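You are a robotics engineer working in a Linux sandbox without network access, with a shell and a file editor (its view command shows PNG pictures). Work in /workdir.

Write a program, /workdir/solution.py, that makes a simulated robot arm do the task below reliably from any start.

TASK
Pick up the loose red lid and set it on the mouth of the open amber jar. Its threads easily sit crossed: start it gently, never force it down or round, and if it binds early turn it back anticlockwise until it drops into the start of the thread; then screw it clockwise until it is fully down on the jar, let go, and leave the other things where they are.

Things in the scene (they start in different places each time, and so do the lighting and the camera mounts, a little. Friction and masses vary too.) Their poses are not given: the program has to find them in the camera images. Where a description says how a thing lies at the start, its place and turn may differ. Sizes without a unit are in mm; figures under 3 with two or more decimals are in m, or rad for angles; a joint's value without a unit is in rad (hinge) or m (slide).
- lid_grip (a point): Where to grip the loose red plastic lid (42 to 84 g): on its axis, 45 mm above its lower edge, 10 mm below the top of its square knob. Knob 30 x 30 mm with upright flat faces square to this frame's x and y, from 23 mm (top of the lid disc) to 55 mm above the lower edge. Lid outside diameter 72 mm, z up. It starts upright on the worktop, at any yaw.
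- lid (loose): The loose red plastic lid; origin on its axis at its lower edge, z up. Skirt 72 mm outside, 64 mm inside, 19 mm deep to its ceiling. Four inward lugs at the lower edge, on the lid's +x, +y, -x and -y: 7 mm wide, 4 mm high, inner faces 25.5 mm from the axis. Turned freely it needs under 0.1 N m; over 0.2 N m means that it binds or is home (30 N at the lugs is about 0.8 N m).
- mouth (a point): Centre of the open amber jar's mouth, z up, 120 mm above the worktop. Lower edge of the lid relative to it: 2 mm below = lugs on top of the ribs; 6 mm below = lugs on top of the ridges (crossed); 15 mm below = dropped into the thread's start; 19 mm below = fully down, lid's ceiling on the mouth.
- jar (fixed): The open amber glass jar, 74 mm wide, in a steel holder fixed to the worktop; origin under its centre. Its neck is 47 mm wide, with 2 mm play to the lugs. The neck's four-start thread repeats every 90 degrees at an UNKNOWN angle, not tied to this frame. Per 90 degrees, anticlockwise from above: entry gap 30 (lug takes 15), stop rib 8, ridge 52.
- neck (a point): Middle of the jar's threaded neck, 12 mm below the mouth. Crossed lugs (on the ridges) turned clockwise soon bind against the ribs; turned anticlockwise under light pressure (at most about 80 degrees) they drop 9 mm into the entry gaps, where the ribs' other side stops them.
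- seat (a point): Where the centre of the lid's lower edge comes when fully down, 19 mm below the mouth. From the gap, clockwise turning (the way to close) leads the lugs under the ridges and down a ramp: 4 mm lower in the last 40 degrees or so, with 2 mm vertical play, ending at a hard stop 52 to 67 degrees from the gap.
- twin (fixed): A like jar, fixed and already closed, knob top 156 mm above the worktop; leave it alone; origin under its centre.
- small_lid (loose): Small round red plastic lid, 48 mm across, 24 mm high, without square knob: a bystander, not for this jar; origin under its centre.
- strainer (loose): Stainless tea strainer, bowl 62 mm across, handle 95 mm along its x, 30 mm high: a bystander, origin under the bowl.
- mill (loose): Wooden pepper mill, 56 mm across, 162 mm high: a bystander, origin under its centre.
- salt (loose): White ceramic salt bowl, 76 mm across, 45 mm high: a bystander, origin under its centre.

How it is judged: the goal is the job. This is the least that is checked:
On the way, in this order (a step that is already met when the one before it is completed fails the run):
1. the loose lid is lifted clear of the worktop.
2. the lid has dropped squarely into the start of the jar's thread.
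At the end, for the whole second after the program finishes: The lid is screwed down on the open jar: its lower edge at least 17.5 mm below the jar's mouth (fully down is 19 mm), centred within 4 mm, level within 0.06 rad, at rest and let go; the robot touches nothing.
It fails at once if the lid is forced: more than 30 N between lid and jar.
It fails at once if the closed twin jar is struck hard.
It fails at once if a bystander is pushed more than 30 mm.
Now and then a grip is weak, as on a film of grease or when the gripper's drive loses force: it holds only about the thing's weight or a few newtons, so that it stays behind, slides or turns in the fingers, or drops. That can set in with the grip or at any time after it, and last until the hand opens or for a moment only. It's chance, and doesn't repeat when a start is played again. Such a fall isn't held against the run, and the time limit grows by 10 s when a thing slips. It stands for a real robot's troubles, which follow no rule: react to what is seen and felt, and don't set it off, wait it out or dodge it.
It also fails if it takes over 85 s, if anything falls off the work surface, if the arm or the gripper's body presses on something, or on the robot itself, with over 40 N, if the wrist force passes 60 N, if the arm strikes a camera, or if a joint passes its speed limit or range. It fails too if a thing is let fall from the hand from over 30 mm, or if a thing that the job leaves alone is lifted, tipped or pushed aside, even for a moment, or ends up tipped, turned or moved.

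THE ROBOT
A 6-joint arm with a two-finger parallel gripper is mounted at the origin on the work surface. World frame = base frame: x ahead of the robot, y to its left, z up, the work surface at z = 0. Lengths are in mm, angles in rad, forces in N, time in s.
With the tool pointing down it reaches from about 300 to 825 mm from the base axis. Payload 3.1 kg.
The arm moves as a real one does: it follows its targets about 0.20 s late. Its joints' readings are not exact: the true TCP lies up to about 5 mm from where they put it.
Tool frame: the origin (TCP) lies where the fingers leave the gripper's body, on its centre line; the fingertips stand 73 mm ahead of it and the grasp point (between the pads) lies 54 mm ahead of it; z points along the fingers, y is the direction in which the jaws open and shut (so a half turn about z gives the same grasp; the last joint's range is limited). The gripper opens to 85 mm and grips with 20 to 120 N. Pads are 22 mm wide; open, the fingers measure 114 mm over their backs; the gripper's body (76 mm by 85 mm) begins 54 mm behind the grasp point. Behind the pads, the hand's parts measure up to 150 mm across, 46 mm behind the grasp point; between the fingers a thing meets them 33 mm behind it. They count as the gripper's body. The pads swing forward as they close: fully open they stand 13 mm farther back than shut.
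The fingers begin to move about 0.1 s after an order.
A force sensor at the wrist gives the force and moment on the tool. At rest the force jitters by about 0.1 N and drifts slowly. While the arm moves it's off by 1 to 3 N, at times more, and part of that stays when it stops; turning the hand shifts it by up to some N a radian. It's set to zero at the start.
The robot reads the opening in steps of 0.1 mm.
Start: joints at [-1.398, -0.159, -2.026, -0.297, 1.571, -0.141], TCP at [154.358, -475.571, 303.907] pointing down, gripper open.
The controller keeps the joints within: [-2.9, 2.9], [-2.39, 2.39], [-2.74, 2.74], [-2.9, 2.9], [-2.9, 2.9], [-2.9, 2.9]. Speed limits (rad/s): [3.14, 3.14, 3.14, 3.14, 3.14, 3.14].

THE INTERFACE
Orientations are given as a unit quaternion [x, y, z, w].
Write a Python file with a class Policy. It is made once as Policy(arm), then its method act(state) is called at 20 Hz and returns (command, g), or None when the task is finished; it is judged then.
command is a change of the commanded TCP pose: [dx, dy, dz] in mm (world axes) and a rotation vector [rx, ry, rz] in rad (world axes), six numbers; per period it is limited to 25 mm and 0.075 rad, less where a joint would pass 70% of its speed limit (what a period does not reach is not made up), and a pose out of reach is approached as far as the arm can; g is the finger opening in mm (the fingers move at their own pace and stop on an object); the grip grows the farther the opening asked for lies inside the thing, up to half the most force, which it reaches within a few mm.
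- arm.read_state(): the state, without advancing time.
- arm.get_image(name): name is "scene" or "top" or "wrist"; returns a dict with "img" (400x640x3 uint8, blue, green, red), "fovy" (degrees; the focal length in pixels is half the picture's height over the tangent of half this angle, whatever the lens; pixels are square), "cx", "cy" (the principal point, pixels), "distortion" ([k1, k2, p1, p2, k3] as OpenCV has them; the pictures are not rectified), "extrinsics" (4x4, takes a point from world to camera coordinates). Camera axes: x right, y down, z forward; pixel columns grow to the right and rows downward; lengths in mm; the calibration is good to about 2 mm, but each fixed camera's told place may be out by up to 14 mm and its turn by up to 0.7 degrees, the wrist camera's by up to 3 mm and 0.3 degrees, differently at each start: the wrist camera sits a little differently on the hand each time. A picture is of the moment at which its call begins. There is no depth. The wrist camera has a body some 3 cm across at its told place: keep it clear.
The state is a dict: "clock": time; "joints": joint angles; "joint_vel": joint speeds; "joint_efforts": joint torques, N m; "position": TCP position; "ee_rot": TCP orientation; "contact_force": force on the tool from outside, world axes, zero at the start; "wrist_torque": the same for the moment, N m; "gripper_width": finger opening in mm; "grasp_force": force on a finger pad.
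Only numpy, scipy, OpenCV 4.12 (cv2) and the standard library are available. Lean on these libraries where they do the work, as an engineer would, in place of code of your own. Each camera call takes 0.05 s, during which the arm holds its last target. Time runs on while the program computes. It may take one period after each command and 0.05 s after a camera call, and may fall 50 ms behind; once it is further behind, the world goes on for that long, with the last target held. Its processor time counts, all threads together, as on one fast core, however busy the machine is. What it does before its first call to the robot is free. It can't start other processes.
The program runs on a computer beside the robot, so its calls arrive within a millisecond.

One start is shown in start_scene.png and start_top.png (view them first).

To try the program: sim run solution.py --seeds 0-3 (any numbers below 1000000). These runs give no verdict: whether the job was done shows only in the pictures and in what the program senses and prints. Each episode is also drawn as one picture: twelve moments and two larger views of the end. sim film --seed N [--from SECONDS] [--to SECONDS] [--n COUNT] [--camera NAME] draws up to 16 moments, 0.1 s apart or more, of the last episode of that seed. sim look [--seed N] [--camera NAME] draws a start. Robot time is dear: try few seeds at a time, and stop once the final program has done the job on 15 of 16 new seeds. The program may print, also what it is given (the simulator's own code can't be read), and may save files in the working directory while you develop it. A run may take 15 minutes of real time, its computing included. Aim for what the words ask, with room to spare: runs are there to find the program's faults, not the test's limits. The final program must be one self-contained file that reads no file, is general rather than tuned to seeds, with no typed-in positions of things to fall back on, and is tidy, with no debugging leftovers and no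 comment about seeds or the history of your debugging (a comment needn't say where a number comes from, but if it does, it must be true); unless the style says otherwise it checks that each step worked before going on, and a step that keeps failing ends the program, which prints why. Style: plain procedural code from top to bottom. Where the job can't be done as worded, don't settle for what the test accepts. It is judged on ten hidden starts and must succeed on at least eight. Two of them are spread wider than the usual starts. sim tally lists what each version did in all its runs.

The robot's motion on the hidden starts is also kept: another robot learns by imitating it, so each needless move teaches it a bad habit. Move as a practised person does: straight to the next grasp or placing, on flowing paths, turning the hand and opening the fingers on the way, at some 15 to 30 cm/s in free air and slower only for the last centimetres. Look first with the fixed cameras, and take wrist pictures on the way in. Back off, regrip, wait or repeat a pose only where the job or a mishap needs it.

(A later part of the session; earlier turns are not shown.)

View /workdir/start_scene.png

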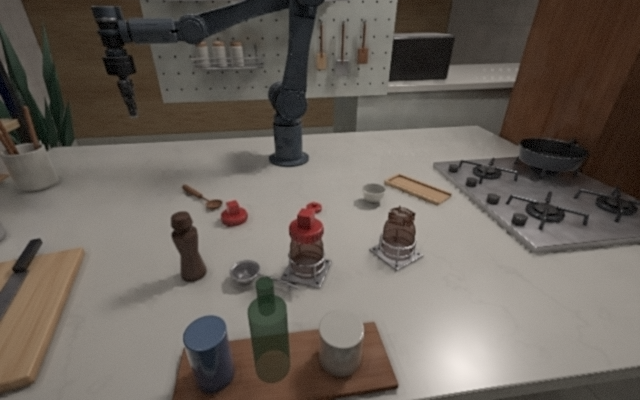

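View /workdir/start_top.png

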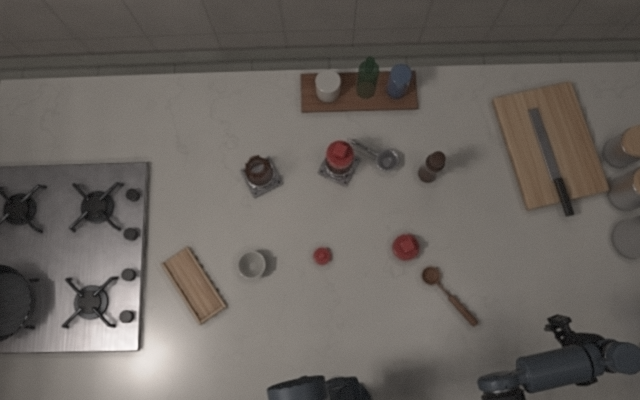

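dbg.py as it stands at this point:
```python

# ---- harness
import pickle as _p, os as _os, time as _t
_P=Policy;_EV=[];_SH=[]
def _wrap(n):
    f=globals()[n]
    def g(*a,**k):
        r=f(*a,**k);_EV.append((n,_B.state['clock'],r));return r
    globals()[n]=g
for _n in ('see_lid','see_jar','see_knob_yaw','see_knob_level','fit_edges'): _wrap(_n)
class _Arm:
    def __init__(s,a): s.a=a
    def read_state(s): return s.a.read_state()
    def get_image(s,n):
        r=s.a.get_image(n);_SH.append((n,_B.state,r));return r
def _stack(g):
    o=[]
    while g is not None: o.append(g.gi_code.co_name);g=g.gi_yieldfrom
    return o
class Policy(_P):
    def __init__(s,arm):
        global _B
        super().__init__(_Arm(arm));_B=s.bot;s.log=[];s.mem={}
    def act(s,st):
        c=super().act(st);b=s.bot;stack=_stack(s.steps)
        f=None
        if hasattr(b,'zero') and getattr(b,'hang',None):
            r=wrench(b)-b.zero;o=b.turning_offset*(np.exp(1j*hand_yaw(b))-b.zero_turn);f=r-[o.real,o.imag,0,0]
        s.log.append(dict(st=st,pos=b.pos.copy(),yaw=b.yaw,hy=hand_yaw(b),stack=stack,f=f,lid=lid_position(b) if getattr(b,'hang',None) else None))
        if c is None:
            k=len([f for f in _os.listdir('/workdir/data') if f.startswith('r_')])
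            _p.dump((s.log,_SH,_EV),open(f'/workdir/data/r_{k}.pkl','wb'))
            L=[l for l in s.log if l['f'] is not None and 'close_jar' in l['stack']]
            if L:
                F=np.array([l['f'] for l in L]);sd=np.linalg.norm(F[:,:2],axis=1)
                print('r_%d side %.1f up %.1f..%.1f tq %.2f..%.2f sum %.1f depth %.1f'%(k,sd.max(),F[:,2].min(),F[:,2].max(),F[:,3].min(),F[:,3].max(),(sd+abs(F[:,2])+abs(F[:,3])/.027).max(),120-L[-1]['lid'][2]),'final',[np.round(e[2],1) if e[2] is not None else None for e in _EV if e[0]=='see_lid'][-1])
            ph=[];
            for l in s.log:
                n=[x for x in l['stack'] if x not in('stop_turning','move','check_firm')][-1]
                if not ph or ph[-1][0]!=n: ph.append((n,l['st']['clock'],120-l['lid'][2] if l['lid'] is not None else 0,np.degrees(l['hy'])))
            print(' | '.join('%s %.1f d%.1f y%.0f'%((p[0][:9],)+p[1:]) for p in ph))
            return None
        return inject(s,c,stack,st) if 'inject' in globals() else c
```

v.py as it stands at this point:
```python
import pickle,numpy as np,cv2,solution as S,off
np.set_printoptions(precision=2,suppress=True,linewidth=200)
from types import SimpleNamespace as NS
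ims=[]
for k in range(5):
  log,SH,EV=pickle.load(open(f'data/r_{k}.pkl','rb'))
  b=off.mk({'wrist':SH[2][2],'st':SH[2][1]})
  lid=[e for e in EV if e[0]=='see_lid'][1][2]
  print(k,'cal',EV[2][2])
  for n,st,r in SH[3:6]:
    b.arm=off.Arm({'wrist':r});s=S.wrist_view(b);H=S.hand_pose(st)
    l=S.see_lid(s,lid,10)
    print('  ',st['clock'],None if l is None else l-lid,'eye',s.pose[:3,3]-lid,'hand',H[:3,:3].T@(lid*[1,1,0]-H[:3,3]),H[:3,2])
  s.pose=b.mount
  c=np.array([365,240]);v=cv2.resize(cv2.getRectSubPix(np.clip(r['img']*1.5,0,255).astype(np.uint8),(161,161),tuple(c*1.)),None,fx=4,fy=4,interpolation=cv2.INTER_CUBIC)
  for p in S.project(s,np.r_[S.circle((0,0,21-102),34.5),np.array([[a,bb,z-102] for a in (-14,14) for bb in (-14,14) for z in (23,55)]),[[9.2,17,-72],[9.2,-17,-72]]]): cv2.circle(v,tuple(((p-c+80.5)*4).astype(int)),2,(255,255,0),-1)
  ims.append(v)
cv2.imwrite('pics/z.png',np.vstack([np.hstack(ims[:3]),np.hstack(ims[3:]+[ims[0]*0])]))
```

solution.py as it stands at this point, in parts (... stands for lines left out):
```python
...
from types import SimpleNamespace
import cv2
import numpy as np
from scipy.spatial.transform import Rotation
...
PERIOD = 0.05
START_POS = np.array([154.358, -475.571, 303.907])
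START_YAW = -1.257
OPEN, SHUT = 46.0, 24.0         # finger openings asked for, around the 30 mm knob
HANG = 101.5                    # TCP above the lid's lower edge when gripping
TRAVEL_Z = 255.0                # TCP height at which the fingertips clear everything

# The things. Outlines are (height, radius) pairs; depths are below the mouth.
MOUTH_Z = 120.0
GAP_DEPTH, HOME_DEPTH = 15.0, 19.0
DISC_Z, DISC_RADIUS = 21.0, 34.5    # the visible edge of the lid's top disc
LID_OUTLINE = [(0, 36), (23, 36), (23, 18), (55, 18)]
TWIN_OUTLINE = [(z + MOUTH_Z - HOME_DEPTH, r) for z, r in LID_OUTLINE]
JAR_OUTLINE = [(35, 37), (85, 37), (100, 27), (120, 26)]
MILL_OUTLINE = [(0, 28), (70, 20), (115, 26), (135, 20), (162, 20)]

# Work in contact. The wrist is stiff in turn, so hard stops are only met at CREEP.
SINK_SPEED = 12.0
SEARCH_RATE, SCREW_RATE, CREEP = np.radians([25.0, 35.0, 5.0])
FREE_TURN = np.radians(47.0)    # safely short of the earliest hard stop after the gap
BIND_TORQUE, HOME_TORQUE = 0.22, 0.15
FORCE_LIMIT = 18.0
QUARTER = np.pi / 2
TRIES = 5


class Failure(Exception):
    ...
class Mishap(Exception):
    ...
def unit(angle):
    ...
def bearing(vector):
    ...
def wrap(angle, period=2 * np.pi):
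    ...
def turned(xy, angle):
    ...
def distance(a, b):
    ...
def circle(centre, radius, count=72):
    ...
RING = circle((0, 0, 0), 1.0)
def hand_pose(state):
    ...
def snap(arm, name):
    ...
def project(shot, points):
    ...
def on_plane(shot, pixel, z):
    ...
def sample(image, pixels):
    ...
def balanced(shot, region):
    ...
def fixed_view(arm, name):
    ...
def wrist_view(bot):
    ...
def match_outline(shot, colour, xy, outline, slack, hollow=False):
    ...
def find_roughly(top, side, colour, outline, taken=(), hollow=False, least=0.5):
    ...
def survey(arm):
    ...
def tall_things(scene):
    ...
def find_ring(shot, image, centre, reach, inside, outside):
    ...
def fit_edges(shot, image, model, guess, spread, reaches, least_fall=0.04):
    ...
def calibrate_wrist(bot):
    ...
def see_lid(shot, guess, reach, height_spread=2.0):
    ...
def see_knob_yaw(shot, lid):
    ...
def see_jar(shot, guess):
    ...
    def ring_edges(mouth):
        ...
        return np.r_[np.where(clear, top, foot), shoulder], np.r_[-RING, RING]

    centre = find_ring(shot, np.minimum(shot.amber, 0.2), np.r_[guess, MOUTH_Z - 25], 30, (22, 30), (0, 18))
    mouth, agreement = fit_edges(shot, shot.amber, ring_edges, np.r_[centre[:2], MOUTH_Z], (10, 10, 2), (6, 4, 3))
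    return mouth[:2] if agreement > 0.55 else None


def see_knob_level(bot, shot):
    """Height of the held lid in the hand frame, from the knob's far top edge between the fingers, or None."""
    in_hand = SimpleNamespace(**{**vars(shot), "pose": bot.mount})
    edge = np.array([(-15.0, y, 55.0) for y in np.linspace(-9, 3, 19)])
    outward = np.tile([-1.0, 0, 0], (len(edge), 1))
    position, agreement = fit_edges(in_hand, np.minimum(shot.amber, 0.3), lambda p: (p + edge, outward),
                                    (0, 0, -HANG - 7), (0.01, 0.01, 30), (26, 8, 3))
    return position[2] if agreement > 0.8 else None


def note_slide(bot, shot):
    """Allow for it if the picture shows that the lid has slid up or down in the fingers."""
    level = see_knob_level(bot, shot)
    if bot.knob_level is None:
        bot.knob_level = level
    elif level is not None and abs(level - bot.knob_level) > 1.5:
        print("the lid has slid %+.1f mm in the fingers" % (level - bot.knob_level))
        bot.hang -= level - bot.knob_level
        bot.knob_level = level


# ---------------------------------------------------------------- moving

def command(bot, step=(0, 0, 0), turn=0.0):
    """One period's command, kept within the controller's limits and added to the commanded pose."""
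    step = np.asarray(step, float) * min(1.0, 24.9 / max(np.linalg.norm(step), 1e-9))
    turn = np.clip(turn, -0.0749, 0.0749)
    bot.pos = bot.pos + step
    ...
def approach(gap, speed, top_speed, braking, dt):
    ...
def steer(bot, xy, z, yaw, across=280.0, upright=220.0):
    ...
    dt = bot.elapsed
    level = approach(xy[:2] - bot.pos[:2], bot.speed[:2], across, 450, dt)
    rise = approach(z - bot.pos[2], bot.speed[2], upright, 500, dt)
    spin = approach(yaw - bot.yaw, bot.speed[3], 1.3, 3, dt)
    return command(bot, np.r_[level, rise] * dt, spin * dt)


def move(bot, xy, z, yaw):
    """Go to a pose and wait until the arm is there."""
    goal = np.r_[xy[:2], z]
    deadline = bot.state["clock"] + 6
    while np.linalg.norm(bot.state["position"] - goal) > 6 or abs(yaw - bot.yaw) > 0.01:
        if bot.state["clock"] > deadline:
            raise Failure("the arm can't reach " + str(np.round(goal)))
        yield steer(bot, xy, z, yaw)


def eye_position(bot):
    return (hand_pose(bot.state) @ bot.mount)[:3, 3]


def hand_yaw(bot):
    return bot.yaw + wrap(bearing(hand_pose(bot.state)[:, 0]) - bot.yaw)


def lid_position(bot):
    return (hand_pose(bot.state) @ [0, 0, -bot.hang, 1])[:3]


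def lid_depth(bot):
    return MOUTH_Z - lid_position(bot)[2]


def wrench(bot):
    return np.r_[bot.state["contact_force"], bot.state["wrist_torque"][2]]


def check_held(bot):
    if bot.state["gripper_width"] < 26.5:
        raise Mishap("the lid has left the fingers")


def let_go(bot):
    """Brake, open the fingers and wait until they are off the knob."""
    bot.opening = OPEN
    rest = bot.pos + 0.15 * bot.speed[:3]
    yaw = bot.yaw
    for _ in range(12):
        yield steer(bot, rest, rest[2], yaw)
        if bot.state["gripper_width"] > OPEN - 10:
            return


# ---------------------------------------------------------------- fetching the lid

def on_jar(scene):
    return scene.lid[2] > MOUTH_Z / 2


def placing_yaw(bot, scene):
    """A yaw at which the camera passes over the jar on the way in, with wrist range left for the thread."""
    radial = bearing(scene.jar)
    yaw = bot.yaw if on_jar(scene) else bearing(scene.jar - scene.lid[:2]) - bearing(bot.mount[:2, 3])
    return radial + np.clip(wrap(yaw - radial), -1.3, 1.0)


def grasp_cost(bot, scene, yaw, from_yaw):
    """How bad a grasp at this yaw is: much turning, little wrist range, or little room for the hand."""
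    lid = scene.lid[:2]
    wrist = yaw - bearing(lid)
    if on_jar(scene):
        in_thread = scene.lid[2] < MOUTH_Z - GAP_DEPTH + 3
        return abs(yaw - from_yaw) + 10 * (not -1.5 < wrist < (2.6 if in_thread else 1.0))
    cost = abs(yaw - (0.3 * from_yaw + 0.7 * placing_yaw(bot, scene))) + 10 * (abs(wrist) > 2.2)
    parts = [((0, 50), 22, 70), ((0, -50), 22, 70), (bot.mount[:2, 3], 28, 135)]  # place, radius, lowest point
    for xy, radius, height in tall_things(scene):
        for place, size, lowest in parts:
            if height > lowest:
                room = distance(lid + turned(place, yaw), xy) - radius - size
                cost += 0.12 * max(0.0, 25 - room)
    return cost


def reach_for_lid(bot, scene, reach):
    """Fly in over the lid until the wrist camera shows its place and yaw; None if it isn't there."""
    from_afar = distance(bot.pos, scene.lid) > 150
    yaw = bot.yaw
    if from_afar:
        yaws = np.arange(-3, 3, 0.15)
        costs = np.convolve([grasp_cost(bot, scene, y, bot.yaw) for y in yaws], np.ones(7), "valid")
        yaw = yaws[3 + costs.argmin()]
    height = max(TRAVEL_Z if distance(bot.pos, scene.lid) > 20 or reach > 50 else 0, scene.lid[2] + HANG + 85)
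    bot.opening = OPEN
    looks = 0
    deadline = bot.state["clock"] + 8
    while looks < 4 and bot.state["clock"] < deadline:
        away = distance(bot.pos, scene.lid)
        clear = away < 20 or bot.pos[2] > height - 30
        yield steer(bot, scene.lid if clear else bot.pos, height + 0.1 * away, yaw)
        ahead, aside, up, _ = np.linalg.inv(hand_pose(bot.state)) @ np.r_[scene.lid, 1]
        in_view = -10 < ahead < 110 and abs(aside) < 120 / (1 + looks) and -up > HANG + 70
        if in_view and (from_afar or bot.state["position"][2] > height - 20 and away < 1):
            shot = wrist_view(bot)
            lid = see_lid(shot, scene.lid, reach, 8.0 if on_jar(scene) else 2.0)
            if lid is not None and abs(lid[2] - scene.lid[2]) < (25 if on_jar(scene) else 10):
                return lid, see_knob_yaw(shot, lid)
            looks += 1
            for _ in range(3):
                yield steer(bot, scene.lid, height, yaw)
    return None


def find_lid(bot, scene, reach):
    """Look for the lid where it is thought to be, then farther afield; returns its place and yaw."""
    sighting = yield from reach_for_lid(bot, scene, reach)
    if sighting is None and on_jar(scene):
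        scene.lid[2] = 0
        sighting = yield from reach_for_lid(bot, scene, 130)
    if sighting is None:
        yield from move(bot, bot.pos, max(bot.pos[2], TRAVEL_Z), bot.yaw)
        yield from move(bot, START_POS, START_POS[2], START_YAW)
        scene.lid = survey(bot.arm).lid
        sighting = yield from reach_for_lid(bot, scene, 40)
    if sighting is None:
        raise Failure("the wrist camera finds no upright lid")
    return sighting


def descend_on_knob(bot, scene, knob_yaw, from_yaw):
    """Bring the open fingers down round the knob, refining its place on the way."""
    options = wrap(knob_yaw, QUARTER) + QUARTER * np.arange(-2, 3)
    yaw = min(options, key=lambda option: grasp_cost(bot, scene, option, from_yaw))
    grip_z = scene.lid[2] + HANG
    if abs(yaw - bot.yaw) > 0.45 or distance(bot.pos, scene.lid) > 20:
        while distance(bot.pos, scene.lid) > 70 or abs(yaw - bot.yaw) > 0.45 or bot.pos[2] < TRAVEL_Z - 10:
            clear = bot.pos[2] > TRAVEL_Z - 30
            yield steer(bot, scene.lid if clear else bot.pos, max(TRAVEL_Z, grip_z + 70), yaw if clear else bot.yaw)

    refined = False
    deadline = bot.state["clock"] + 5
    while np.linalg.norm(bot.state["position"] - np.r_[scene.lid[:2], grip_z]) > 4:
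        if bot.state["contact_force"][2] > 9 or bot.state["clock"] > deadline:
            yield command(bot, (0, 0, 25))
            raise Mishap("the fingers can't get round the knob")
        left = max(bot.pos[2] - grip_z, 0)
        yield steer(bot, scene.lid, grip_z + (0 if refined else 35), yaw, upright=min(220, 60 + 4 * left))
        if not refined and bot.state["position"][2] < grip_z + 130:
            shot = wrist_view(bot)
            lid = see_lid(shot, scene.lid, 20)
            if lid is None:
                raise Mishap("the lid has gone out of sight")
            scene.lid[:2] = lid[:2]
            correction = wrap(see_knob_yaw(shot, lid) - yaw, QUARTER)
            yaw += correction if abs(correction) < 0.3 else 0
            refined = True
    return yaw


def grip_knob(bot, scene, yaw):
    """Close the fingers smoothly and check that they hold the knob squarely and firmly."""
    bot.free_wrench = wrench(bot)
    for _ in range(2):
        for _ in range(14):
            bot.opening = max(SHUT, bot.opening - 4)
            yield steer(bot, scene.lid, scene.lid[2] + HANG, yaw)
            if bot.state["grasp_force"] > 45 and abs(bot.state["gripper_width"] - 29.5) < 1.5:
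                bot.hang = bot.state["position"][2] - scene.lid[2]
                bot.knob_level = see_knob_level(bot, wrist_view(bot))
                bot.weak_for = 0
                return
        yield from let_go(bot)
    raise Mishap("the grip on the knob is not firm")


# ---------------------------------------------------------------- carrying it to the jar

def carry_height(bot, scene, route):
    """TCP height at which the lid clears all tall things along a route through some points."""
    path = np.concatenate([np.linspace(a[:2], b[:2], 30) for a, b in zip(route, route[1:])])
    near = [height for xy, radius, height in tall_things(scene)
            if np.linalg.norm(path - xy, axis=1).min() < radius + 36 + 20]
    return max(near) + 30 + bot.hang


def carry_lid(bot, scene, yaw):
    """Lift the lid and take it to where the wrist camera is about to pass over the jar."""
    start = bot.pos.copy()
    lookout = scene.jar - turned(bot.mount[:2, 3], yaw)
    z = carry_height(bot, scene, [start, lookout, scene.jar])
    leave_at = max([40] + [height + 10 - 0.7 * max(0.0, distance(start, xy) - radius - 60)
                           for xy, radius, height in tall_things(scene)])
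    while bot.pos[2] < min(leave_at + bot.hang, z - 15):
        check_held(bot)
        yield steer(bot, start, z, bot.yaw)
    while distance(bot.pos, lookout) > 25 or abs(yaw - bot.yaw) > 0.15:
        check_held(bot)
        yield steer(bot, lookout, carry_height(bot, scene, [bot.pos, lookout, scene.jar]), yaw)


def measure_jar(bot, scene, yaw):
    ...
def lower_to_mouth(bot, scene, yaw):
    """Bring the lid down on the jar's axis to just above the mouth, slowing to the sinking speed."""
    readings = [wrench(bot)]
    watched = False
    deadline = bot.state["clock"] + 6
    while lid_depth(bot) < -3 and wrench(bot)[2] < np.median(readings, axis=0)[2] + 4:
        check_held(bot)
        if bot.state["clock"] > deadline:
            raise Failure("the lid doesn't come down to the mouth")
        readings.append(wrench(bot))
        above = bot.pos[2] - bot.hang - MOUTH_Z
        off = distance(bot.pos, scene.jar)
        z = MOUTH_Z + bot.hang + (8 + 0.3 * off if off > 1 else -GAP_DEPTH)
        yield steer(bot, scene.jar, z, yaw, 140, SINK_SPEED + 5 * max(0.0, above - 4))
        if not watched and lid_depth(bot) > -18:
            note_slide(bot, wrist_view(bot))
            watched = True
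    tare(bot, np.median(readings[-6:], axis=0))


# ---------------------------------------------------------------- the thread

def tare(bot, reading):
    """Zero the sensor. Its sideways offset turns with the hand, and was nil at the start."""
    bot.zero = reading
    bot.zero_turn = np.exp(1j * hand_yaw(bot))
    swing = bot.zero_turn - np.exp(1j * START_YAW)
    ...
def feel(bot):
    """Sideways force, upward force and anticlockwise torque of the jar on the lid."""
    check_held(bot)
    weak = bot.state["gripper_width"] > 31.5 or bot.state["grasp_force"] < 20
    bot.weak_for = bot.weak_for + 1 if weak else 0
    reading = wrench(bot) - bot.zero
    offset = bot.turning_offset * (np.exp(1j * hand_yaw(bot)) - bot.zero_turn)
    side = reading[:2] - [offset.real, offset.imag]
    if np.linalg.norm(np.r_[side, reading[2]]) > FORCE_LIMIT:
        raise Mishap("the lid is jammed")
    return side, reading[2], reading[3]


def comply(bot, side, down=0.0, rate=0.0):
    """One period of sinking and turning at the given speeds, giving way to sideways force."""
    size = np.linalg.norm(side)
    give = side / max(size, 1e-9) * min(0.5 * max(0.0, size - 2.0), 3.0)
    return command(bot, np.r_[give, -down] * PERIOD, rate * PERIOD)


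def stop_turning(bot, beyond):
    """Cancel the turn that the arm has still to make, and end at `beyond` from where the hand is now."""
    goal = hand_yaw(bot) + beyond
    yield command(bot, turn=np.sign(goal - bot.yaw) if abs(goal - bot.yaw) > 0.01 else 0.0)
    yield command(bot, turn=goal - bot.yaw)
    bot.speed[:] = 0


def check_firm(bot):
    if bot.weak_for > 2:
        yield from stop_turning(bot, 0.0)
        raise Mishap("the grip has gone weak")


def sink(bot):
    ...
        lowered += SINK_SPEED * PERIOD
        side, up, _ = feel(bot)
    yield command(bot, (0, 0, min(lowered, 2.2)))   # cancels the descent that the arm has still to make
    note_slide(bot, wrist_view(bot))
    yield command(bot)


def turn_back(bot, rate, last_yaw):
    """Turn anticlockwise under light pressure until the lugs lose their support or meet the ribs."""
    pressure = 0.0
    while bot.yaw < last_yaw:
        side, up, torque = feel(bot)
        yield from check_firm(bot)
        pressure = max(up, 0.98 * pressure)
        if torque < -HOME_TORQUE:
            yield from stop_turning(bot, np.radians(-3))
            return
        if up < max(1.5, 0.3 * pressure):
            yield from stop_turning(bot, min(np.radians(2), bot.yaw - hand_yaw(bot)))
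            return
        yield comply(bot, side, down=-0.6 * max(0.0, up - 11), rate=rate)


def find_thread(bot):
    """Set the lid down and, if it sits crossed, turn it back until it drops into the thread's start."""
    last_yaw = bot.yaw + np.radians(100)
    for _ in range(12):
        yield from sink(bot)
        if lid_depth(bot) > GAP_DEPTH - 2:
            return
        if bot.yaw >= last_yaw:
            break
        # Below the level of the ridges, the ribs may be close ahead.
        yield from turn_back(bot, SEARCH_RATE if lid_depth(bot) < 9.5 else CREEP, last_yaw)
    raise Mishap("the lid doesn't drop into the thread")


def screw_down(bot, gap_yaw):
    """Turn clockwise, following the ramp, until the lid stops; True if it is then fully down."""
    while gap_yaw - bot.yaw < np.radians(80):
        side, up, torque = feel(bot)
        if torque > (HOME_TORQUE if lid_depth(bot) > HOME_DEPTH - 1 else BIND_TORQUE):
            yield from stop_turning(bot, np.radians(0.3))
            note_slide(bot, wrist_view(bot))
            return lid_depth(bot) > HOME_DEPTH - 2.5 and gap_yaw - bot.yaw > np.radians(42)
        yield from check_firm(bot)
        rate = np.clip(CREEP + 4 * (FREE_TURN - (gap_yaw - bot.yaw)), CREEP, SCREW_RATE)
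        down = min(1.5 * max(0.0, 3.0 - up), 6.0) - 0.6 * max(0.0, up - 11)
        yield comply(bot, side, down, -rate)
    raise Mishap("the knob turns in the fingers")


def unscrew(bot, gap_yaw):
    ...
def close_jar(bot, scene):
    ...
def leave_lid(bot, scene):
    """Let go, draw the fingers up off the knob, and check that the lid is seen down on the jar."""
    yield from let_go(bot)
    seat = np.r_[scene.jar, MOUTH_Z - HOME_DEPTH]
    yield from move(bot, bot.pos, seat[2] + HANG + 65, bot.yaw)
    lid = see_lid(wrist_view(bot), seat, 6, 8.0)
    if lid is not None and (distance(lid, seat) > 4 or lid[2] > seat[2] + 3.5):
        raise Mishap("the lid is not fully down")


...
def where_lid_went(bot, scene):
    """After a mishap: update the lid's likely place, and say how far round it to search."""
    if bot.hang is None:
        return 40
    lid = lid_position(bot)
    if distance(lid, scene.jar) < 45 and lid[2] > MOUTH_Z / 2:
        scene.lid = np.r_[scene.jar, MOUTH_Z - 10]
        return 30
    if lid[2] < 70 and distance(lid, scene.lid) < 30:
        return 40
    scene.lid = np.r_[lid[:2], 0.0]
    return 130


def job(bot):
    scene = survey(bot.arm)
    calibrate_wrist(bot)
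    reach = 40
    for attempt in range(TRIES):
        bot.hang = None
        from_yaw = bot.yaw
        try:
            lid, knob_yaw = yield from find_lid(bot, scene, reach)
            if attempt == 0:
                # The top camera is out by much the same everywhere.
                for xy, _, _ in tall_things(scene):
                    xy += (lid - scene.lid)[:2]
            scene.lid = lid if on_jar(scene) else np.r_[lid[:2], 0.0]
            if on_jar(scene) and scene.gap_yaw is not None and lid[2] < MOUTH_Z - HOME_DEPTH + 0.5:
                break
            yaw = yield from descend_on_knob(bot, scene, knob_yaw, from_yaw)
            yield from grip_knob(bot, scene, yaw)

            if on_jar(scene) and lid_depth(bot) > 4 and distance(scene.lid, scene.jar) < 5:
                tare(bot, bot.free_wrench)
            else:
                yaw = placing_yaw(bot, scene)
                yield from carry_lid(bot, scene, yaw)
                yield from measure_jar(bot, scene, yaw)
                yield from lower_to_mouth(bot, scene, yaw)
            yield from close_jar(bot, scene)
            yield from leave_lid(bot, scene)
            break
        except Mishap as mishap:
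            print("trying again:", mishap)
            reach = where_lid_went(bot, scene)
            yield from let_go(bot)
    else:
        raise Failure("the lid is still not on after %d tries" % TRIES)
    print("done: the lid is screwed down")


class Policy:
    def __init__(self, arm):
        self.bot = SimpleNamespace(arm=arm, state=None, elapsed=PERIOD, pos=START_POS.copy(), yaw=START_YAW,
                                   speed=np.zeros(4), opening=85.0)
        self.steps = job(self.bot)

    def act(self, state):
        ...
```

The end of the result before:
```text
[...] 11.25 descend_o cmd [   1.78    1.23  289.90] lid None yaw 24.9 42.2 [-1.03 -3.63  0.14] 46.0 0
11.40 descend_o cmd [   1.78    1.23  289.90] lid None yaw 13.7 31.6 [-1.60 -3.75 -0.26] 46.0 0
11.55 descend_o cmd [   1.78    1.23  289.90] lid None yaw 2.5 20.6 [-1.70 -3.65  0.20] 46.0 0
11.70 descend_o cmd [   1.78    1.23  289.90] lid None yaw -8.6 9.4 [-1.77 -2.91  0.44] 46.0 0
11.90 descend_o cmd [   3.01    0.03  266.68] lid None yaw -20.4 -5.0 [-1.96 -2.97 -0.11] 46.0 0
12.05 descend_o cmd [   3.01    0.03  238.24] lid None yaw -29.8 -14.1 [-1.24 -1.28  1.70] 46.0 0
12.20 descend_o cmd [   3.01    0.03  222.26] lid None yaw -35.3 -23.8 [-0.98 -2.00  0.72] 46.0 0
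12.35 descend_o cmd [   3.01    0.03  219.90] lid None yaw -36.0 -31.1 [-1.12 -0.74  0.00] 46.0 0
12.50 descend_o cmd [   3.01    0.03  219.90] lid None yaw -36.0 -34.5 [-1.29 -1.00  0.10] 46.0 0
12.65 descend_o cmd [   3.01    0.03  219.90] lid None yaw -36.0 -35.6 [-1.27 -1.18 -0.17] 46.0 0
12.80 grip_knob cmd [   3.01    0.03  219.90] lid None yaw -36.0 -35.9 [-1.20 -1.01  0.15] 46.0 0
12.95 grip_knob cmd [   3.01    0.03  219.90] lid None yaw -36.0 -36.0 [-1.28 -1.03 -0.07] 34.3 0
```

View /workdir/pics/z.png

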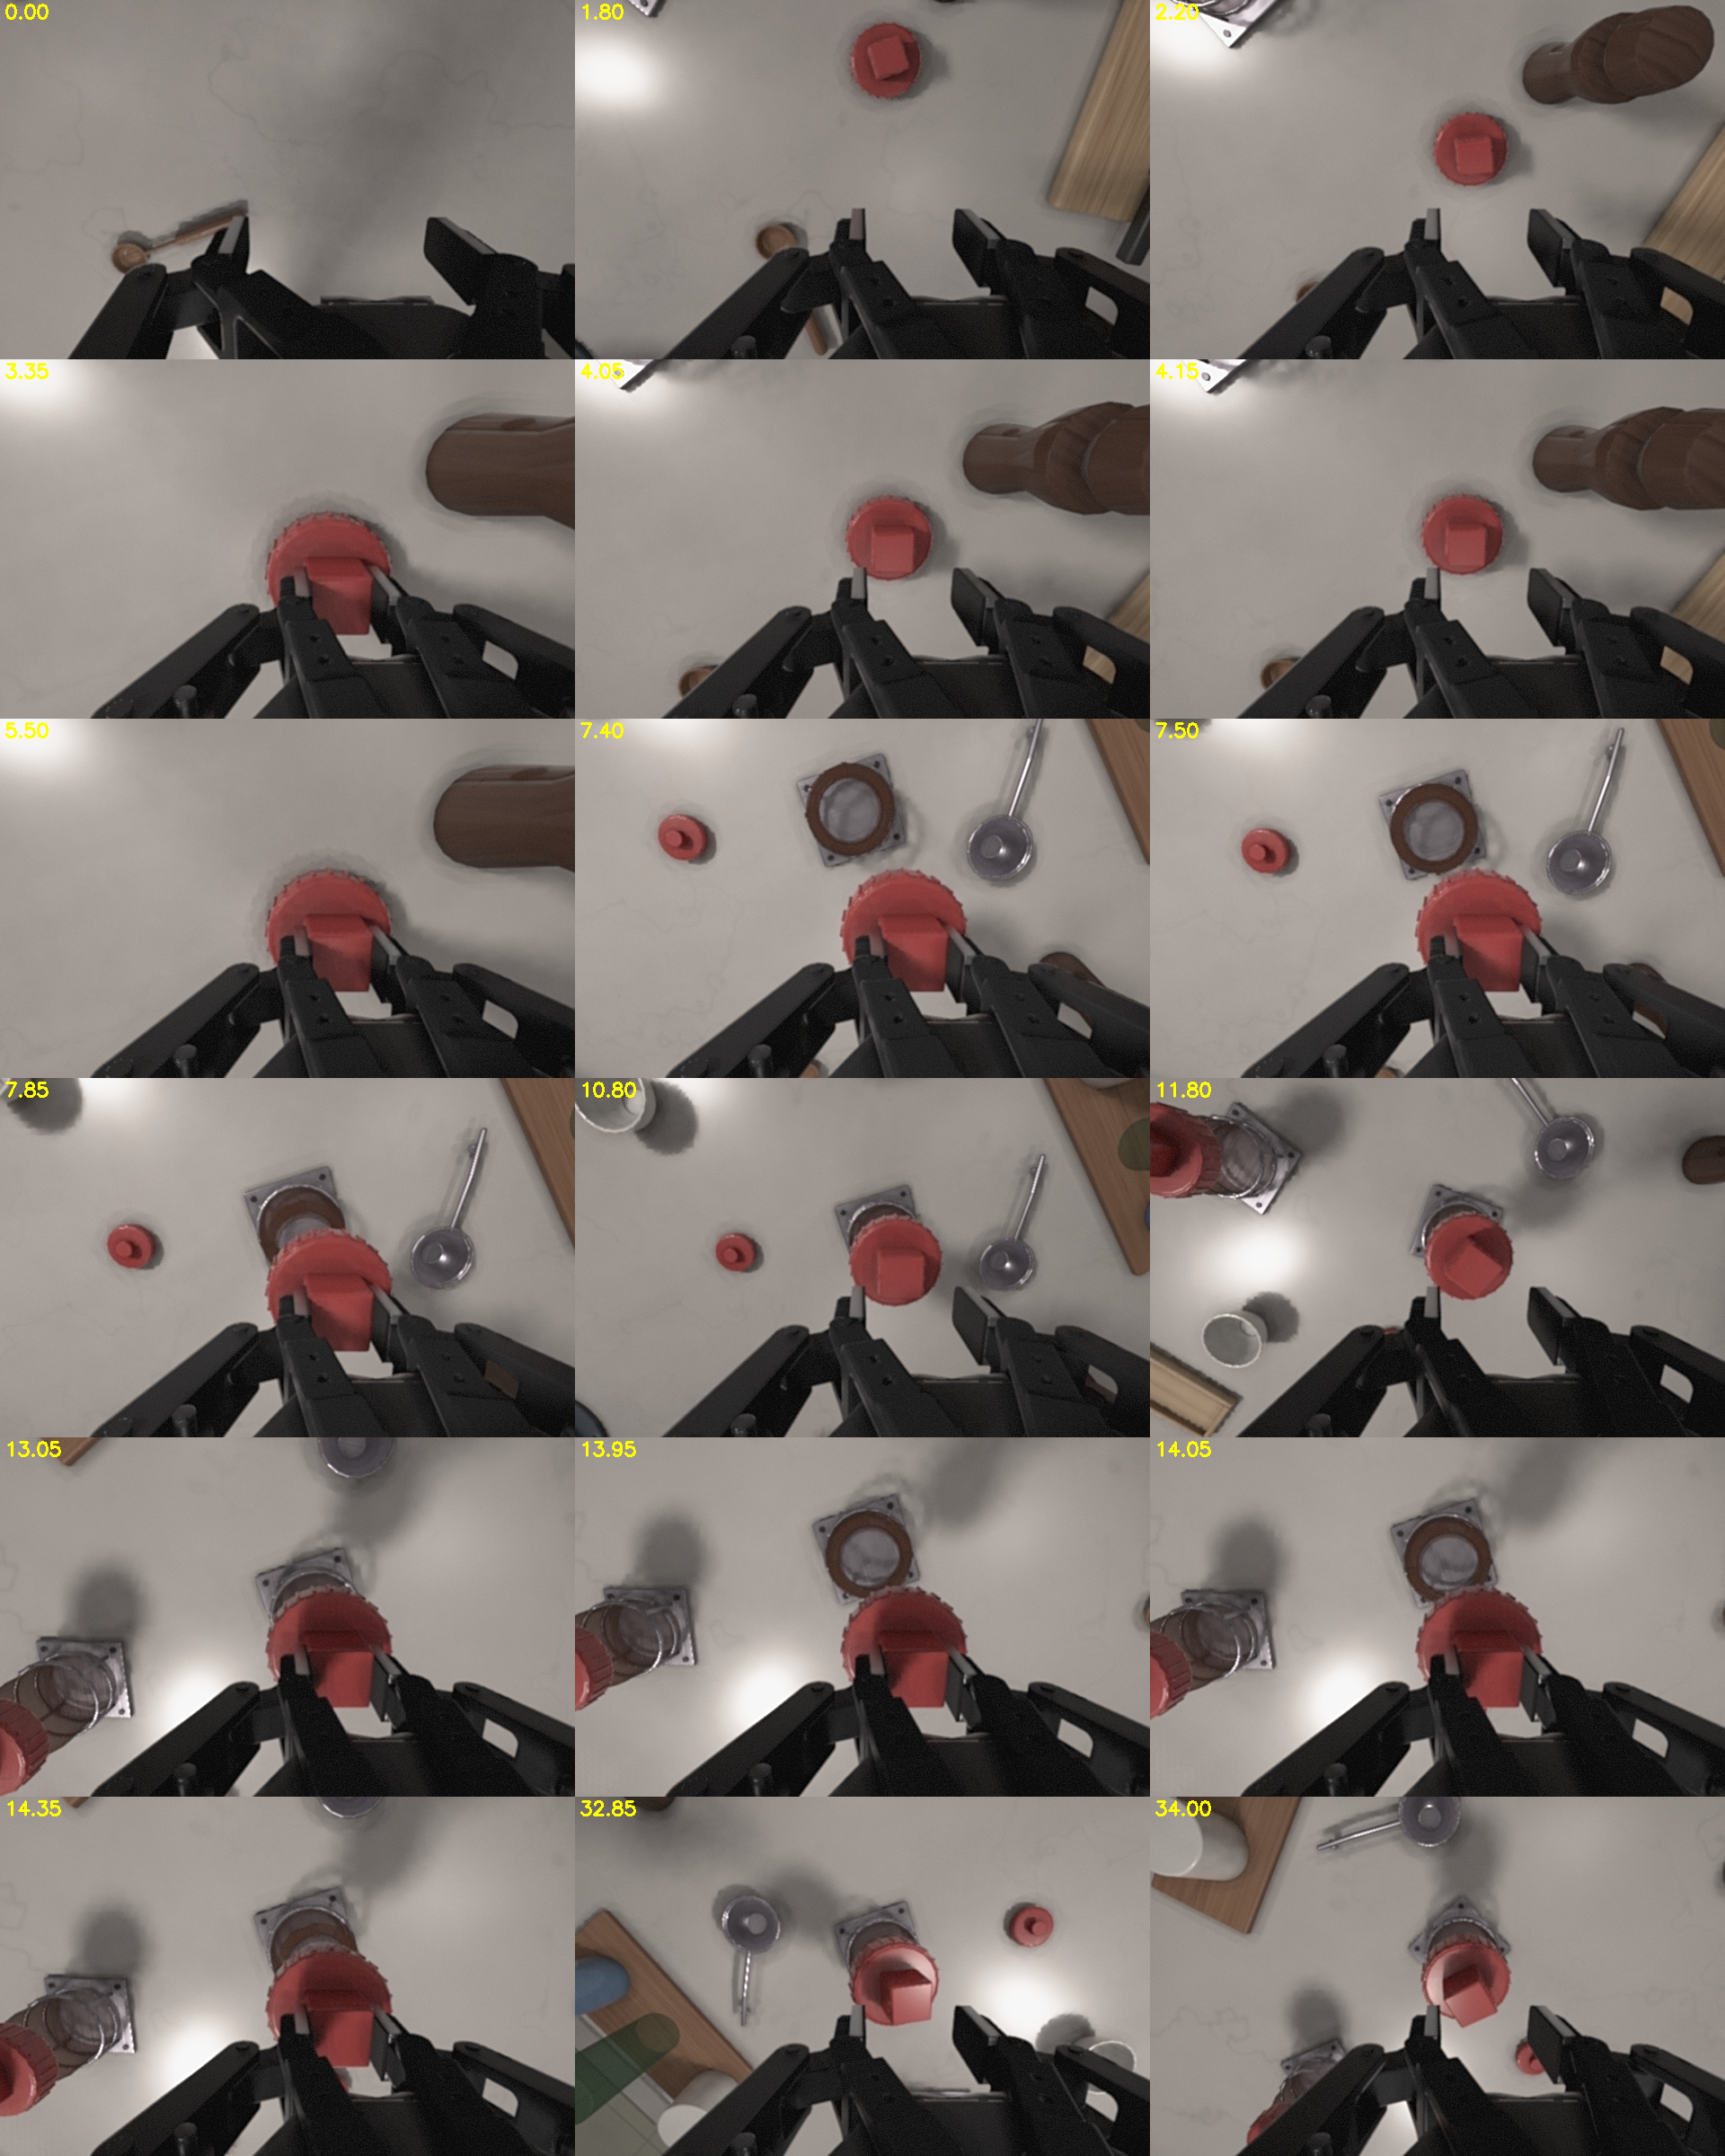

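```bash
cd /workdir; python3 - <<'E'
s=open('solution.py').read()
def sub(a,b,new):
    global s
    i=s.index(a);j=s.index(b,i);s=s[:i]+new+s[j:]
def rep(a,b):
    global s
    assert s.count(a)==1,(a,s.count(a));s=s.replace(a,b)
rep("DISC_Z, DISC_RADIUS = 21.0, 34.5    # the visible edge of the lid's top disc","DISC_Z, DISC_RADIUS = 17.0, 35.2    # the lid's shoulder, as it shows in the wrist pictures\nKNOB_BACK = -11.2                   # likewise the x of the knob's far top edge")
rep("edge = np.array([(-15.0, y, 55.0)","edge = np.array([(KNOB_BACK, y, 55.0)")
sub("def see_knob_level","    in_hand =",'''def see_knob_level(bot, shot):
    """Height of the lid in the hand frame if it were on the hand's axis, or None.

    It is read from the knob's far top edge, which shows between the fingers.
    """
''')
rep("(0, 0, -HANG - 7), (0.01, 0.01, 30), (26, 8, 3))","(0, 0, -HANG - 5), (0.01, 0.01, 30), (26, 8, 3))")
sub("def note_slide","# ---------------------------------------------------------------- moving",'''def take_hold(bot, lid):
    """Note where in the hand the lid lies that has just been gripped at a known place."""
    ahead, _, height, _ = np.linalg.inv(hand_pose(bot.state)) @ np.r_[lid, 1]
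    level = see_knob_level(bot, wrist_view(bot))
    if level is not None:
        # The camera looks at the knob's edge aslant, so a lid that lies ahead seems to hang lower.
        slant = (bot.mount[0, 3] - KNOB_BACK) / (bot.mount[2, 3] - height - 55)
        ahead = np.clip((height - level) * slant, ahead - 3, ahead + 3)
    bot.hold = SimpleNamespace(ahead=ahead, hang=-height, first_hang=-height, first_level=level,
                               weak_for=0, was_weak=False, regrips=0)


def note_slide(bot, shot):
    """Allow for it if the picture shows that the lid has slid up or down in the fingers."""
    hold = bot.hold
    level = see_knob_level(bot, shot)
    if level is None:
        return
    if hold.first_level is None:
        hold.first_level = level
    slide = level - hold.first_level
    hold.hang = hold.first_hang - (slide if hold.was_weak or abs(slide) > 2.5 else 0.0)


''')
sub("def lid_position","def wrench",'''def lid_position(bot):
    return (hand_pose(bot.state) @ [bot.hold.ahead, 0, -bot.hold.hang, 1])[:3]


def lid_depth(bot):
    return bot.worktop + MOUTH_Z - lid_position(bot)[2]


''')
sub("def check_held","def let_go",'''def check_held(bot):
    """Raise if the lid is lost, and count the periods for which the grip has been weak."""
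    if bot.state["gripper_width"] < 26.5:
        raise Mishap("the lid has left the fingers")
    weak = bot.state["grasp_force"] < 40 or bot.state["gripper_width"] > 31.5
    bot.hold.weak_for = bot.hold.weak_for + 1 if weak else 0
    bot.hold.was_weak |= weak


def watch_grip(bot):
    """In free air: check the grip, and see how far the lid has slid during and after a weak spell."""
    weak_before = bot.hold.weak_for
    check_held(bot)
    if weak_before and bot.hold.weak_for % 4 == 0:
        note_slide(bot, wrist_view(bot))


def close_fingers(bot, xy, z, yaw):
    """Close the fingers smoothly at a pose; True once they hold the knob squarely and firmly."""
    for _ in range(14):
        bot.opening = max(SHUT, bot.opening - 4)
        yield steer(bot, xy, z, yaw)
        if bot.state["grasp_force"] > 45 and abs(bot.state["gripper_width"] - 29.5) < 1.5:
            bot.opening = SHUT
            return True
    return False


''')
sub("def grasp_cost","    parts = [",'''def grasp_cost(bot, scene, yaw, handy_yaw):
    """How bad a grasp at this yaw is: much turning, little wrist range, or little room for the hand."""
    lid = scene.lid[:2]
    wrist = yaw - bearing(lid)
    cost = abs(yaw - handy_yaw)
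    if on_jar(scene):
        # A lid that sits askew is squared up by jaws that close along its lean.
        lean = lid - scene.jar
        cost += 0.6 * max(0.0, abs(lean @ unit(yaw)) - 3)
        in_thread = scene.lid[2] < MOUTH_Z - GAP_DEPTH + 3
        return cost + 20 * (not -1.5 < wrist < (2.6 if in_thread else 1.3))
    cost += 20 * (abs(wrist) > 2.2)
''')
rep("def reach_for_lid(bot, scene, reach):","def reach_for_lid(bot, scene, reach, handy_yaw):")
rep("grasp_cost(bot, scene, y, bot.yaw)","grasp_cost(bot, scene, y, handy_yaw)")
sub("def find_lid","    grip_z = scene","""def find_lid(bot, scene, reach, handy_yaw):
    \"\"\"Look for the lid where it is thought to be, then farther afield; returns its place and yaw.\"\"\"
    sighting = yield from reach_for_lid(bot, scene, reach, handy_yaw)
    if sighting is None and on_jar(scene):
        scene.lid[2] = bot.worktop
        sighting = yield from reach_for_lid(bot, scene, 130, handy_yaw)
    if sighting is None:
        yield from move(bot, bot.pos, max(bot.pos[2], TRAVEL_Z), bot.yaw)
        yield from move(bot, START_POS, START_POS[2], START_YAW)
        scene.lid = survey(bot.arm).lid
        sighting = yield from reach_for_lid(bot, scene, 40, handy_yaw)
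    if sighting is None:
        raise Failure("the wrist camera finds no upright lid")
    return sighting


def descend_on_knob(bot, scene, knob_yaw, handy_yaw):
    \"\"\"Bring the open fingers down round the knob, refining its place on the way; returns the hand's yaw.\"\"\"
    options = wrap(knob_yaw, QUARTER) + QUARTER * np.arange(-2, 3)
    yaw = min(options, key=lambda option: grasp_cost(bot, scene, option, handy_yaw))
""")
rep("            scene.lid[:2] = lid[:2]\n","            scene.lid = lid\n            grip_z = lid[2] + HANG\n")
sub("def grip_knob","# ---------------------------------------------------------------- carrying",'''def grip_knob(bot, scene, yaw):
    """Grip the knob, once more if the grip is weak; returns the sensor's reading from before."""
    untouched = wrench(bot)
    for _ in range(2):
        if (yield from close_fingers(bot, scene.lid, scene.lid[2] + HANG, yaw)):
            take_hold(bot, scene.lid)
            return untouched
        yield from let_go(bot)
    raise Mishap("the grip on the knob is not firm")


''')
i=s.index("def carry_height");j=s.index("# ---------------------------------------------------------------- the thread")
c=s[i:j].replace("check_held(bot)","watch_grip(bot)").replace("bot.hang","bot.hold.hang")
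s=s[:i]+c+s[j:]
sub("        above = bot.pos[2] - bot.hold.hang","        if not watched",'''        xy = scene.jar - bot.hold.ahead * unit(yaw)
        touch_z = bot.worktop + MOUTH_Z + bot.hold.hang
        off = distance(bot.pos, xy)
        z = touch_z + (8 + 0.3 * off if off > 1 else -GAP_DEPTH)
        yield steer(bot, xy, z, yaw, 140, SINK_SPEED + 5 * max(0.0, bot.pos[2] - touch_z - 4))
''')
sub('    weak = bot.state["gripper_width"] > 31.5 or','    reading = wrench','')
sub("def comply","def stop_turning",'''def comply(bot, side, down=0.0, rate=0.0):
    """One period of sinking and of turning about the lid's axis, giving way to sideways force."""
    size = np.linalg.norm(side)
    give = side / max(size, 1e-9) * min(0.6 * max(0.0, size - 1.5), 3.0)
    swing = -bot.hold.ahead * rate * unit(bot.yaw + QUARTER)
    return command(bot, np.r_[give + swing, -down] * PERIOD, rate * PERIOD)


''')
sub("def check_firm","def turn_back",'''def mend_grip(bot):
    """With the lid resting on the jar: open and close the fingers if the grip is still weak."""
    check_held(bot)
    while bot.hold.weak_for:
        bot.hold.regrips += 1
        if bot.hold.regrips > 4:
            raise Mishap("the grip stays weak")
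        print("the grip is weak: taking the knob again")
        yield from let_go(bot)
        note_slide(bot, wrist_view(bot))
        z = bot.pos[2]
        if abs(bot.hold.hang - HANG) > 4:
            z = lid_position(bot)[2] + HANG
            yield from move(bot, bot.pos, z, bot.yaw, within=2.5)
        yield from close_fingers(bot, bot.pos, z, bot.yaw)
        check_held(bot)
    note_slide(bot, wrist_view(bot))


def sink(bot):
    """Lower the lid until it rests lightly on the jar, firmly gripped."""
    side, up, _ = feel(bot)
    pending = 0.0   # descent that is ordered but that the arm has still to make
    while up < 2.0 + 0.3 * np.linalg.norm(side):
        if lid_depth(bot) > HOME_DEPTH + 25:
            raise Failure("the lid meets no jar")
        speed = SINK_SPEED * (0.7 if GAP_DEPTH - 3 < lid_depth(bot) < GAP_DEPTH + 2 else 1.0)
        yield comply(bot, side, down=speed)
        pending = min(pending + speed * PERIOD, 0.18 * speed)
        side, up, _ = feel(bot)
    yield command(bot, (0, 0, pending))
    bot.speed[:] = 0
    yield from mend_grip(bot)
    yield command(bot)


''')
rep('''        yield from check_firm(bot)
        pressure = max(up, 0.98 * pressure)
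        if torque < -HOME_TORQUE:
            yield from stop_turning(bot, np.radians(-3))
''','''        pressure = max(up, 0.98 * pressure)
        if torque < -HOME_TORQUE or bot.hold.weak_for:
            yield from stop_turning(bot, np.radians(-3))
            yield from mend_grip(bot)
''')
rep('''        yield from check_firm(bot)
        rate =''','''        if bot.hold.weak_for:
            yield from stop_turning(bot, np.radians(2))
            yield from mend_grip(bot)
            continue
        rate =''')
rep("    last_yaw = bot.yaw + np.radians(100)\n","    last_yaw = min(bot.yaw + np.radians(100), bearing(bot.pos) + 2.8)\n")
rep("def move(bot, xy, z, yaw):","def move(bot, xy, z, yaw, within=6.0):")
rep("- goal) > 6 or","- goal) > within or")
rep("seat = np.r_[scene.jar, MOUTH_Z - HOME_DEPTH]","seat = np.r_[scene.jar, bot.worktop + MOUTH_Z - HOME_DEPTH]")
rep("    if bot.hang is None:","    if bot.hold is None:")
rep("    scene.lid = np.r_[lid[:2], 0.0]\n    return 130","    scene.lid = np.r_[lid[:2], bot.worktop]\n    return 130")
sub("def job","            else:\n                yaw = placing",'''def job(bot):
    scene = survey(bot.arm)
    calibrate_wrist(bot)
    reach = 40
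    handy_yaw = 0.3 * START_YAW + 0.7 * placing_yaw(bot, scene)
    for attempt in range(TRIES):
        bot.hold = None
        try:
            lid, knob_yaw = yield from find_lid(bot, scene, reach, handy_yaw)
            if attempt == 0:
                # The top camera is out by much the same everywhere.
                for xy, _, _ in tall_things(scene):
                    xy += (lid - scene.lid)[:2]
            scene.lid = lid
            if on_jar(scene) and scene.gap_yaw is not None and lid[2] < bot.worktop + MOUTH_Z - HOME_DEPTH + 0.5:
                break
            yaw = yield from descend_on_knob(bot, scene, knob_yaw, handy_yaw)
            if attempt == 0:
                bot.worktop = scene.lid[2]
            untouched = yield from grip_knob(bot, scene, yaw)

            if on_jar(scene) and lid_depth(bot) > 4 and distance(scene.lid, scene.jar) < 5:
                tare(bot, untouched)
''')
rep("            yield from let_go(bot)\n    else:","            yield from let_go(bot)\n            handy_yaw = bot.yaw\n    else:")
rep("speed=np.zeros(4), opening=85.0)","speed=np.zeros(4), opening=85.0, worktop=0.0, hold=None)")
rep("FREE_TURN = np.radians(47.0)","FREE_TURN = np.radians(48.0)")
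open('solution.py','w').write(s)
d=open('dbg.py').read().replace("getattr(b,'hang',None)","b.hold").replace("'final',","'ahead %.1f top %.1f'%(b.hold.ahead if b.hold else 99,b.worktop),'final',").replace("'check_firm'","'close_fingers'").replace("120-L[-1]['lid'][2]","120+b.worktop-L[-1]['lid'][2]")
open('dbg.py','w').write(d)
E
cat > v.py <<'E'
import pickle,numpy as np,cv2,solution as S,off
np.set_printoptions(precision=2,suppress=True,linewidth=200)
for k in range(5):
  log,SH,EV=pickle.load(open(f'data/r_{k}.pkl','rb'))
  b=off.mk({'wrist':SH[2][2],'st':SH[2][1]})
  lid=[e for e in EV if e[0]=='see_lid'][1][2]
  o=[]
  for n,st,r in SH[3:5]:
    b.arm=off.Arm({'wrist':r});l=S.see_lid(S.wrist_view(b),lid,10);o.append(l-lid*[1,1,0])
  n,st,r=SH[5];b.arm=off.Arm({'wrist':r});b.state=st;S.take_hold(b,l)
  print(k,o,(np.linalg.inv(S.hand_pose(st))@np.r_[l,1])[:3],b.hold.ahead,b.hold.first_level)
  if k==4:
    for n,st,r in SH[7:8]: b.arm=off.Arm({'wrist':r});l=S.see_lid(S.wrist_view(b),lid,10)
    n,st,r=SH[8];b.arm=off.Arm({'wrist':r});b.state=st;S.take_hold(b,l);print(l,(np.linalg.inv(S.hand_pose(st))@np.r_[l,1])[:3],b.hold.ahead)
  if k<3:
    n,st,r=SH[-1];b.arm=off.Arm({'wrist':r});lid=[e for e in EV if e[0]=='see_lid'][-1][2];print(S.see_lid(S.wrist_view(b),lid,6,8))
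E
python3 v.py
```

```text
0 [array([-0.02, -1.36,  2.15]), array([-0.53, -0.36, -0.07])] [  -1.68   -0.42 -102.36] -2.2975364862930023 -98.90578358564981
[469.82  75.49 102.19]
1 [array([-0.79, -0.84,  0.52]), array([-0.57, -0.58,  0.33])] [  -1.55   -1.45 -102.19] -0.11994245258347624 -102.00240365684095
[612.12 182.25 100.63]
2 [array([-0.36, -1.66,  0.03]), array([-0.38, -0.93,  0.22])] [  -2.64   -0.56 -102.37] -2.550847693489781 -98.3559568350307
[579.59 -18.07 101.72]
3 [array([-0.18, -1.44,  0.28]), array([-0.4 , -0.91,  0.79])] [  -2.37   -0.27 -101.55] -2.22242570282289 -98.2683040189793
4 [array([-0.66, -0.97,  1.14]), array([-0.83, -0.18,  0.46])] [  -1.49   -1.17 -101.75] -1.8919497901028446 -98.92054480140462
[ 407.44 -146.5     0.56] [  -0.3     0.28 -101.66] -0.3142849473265056
```

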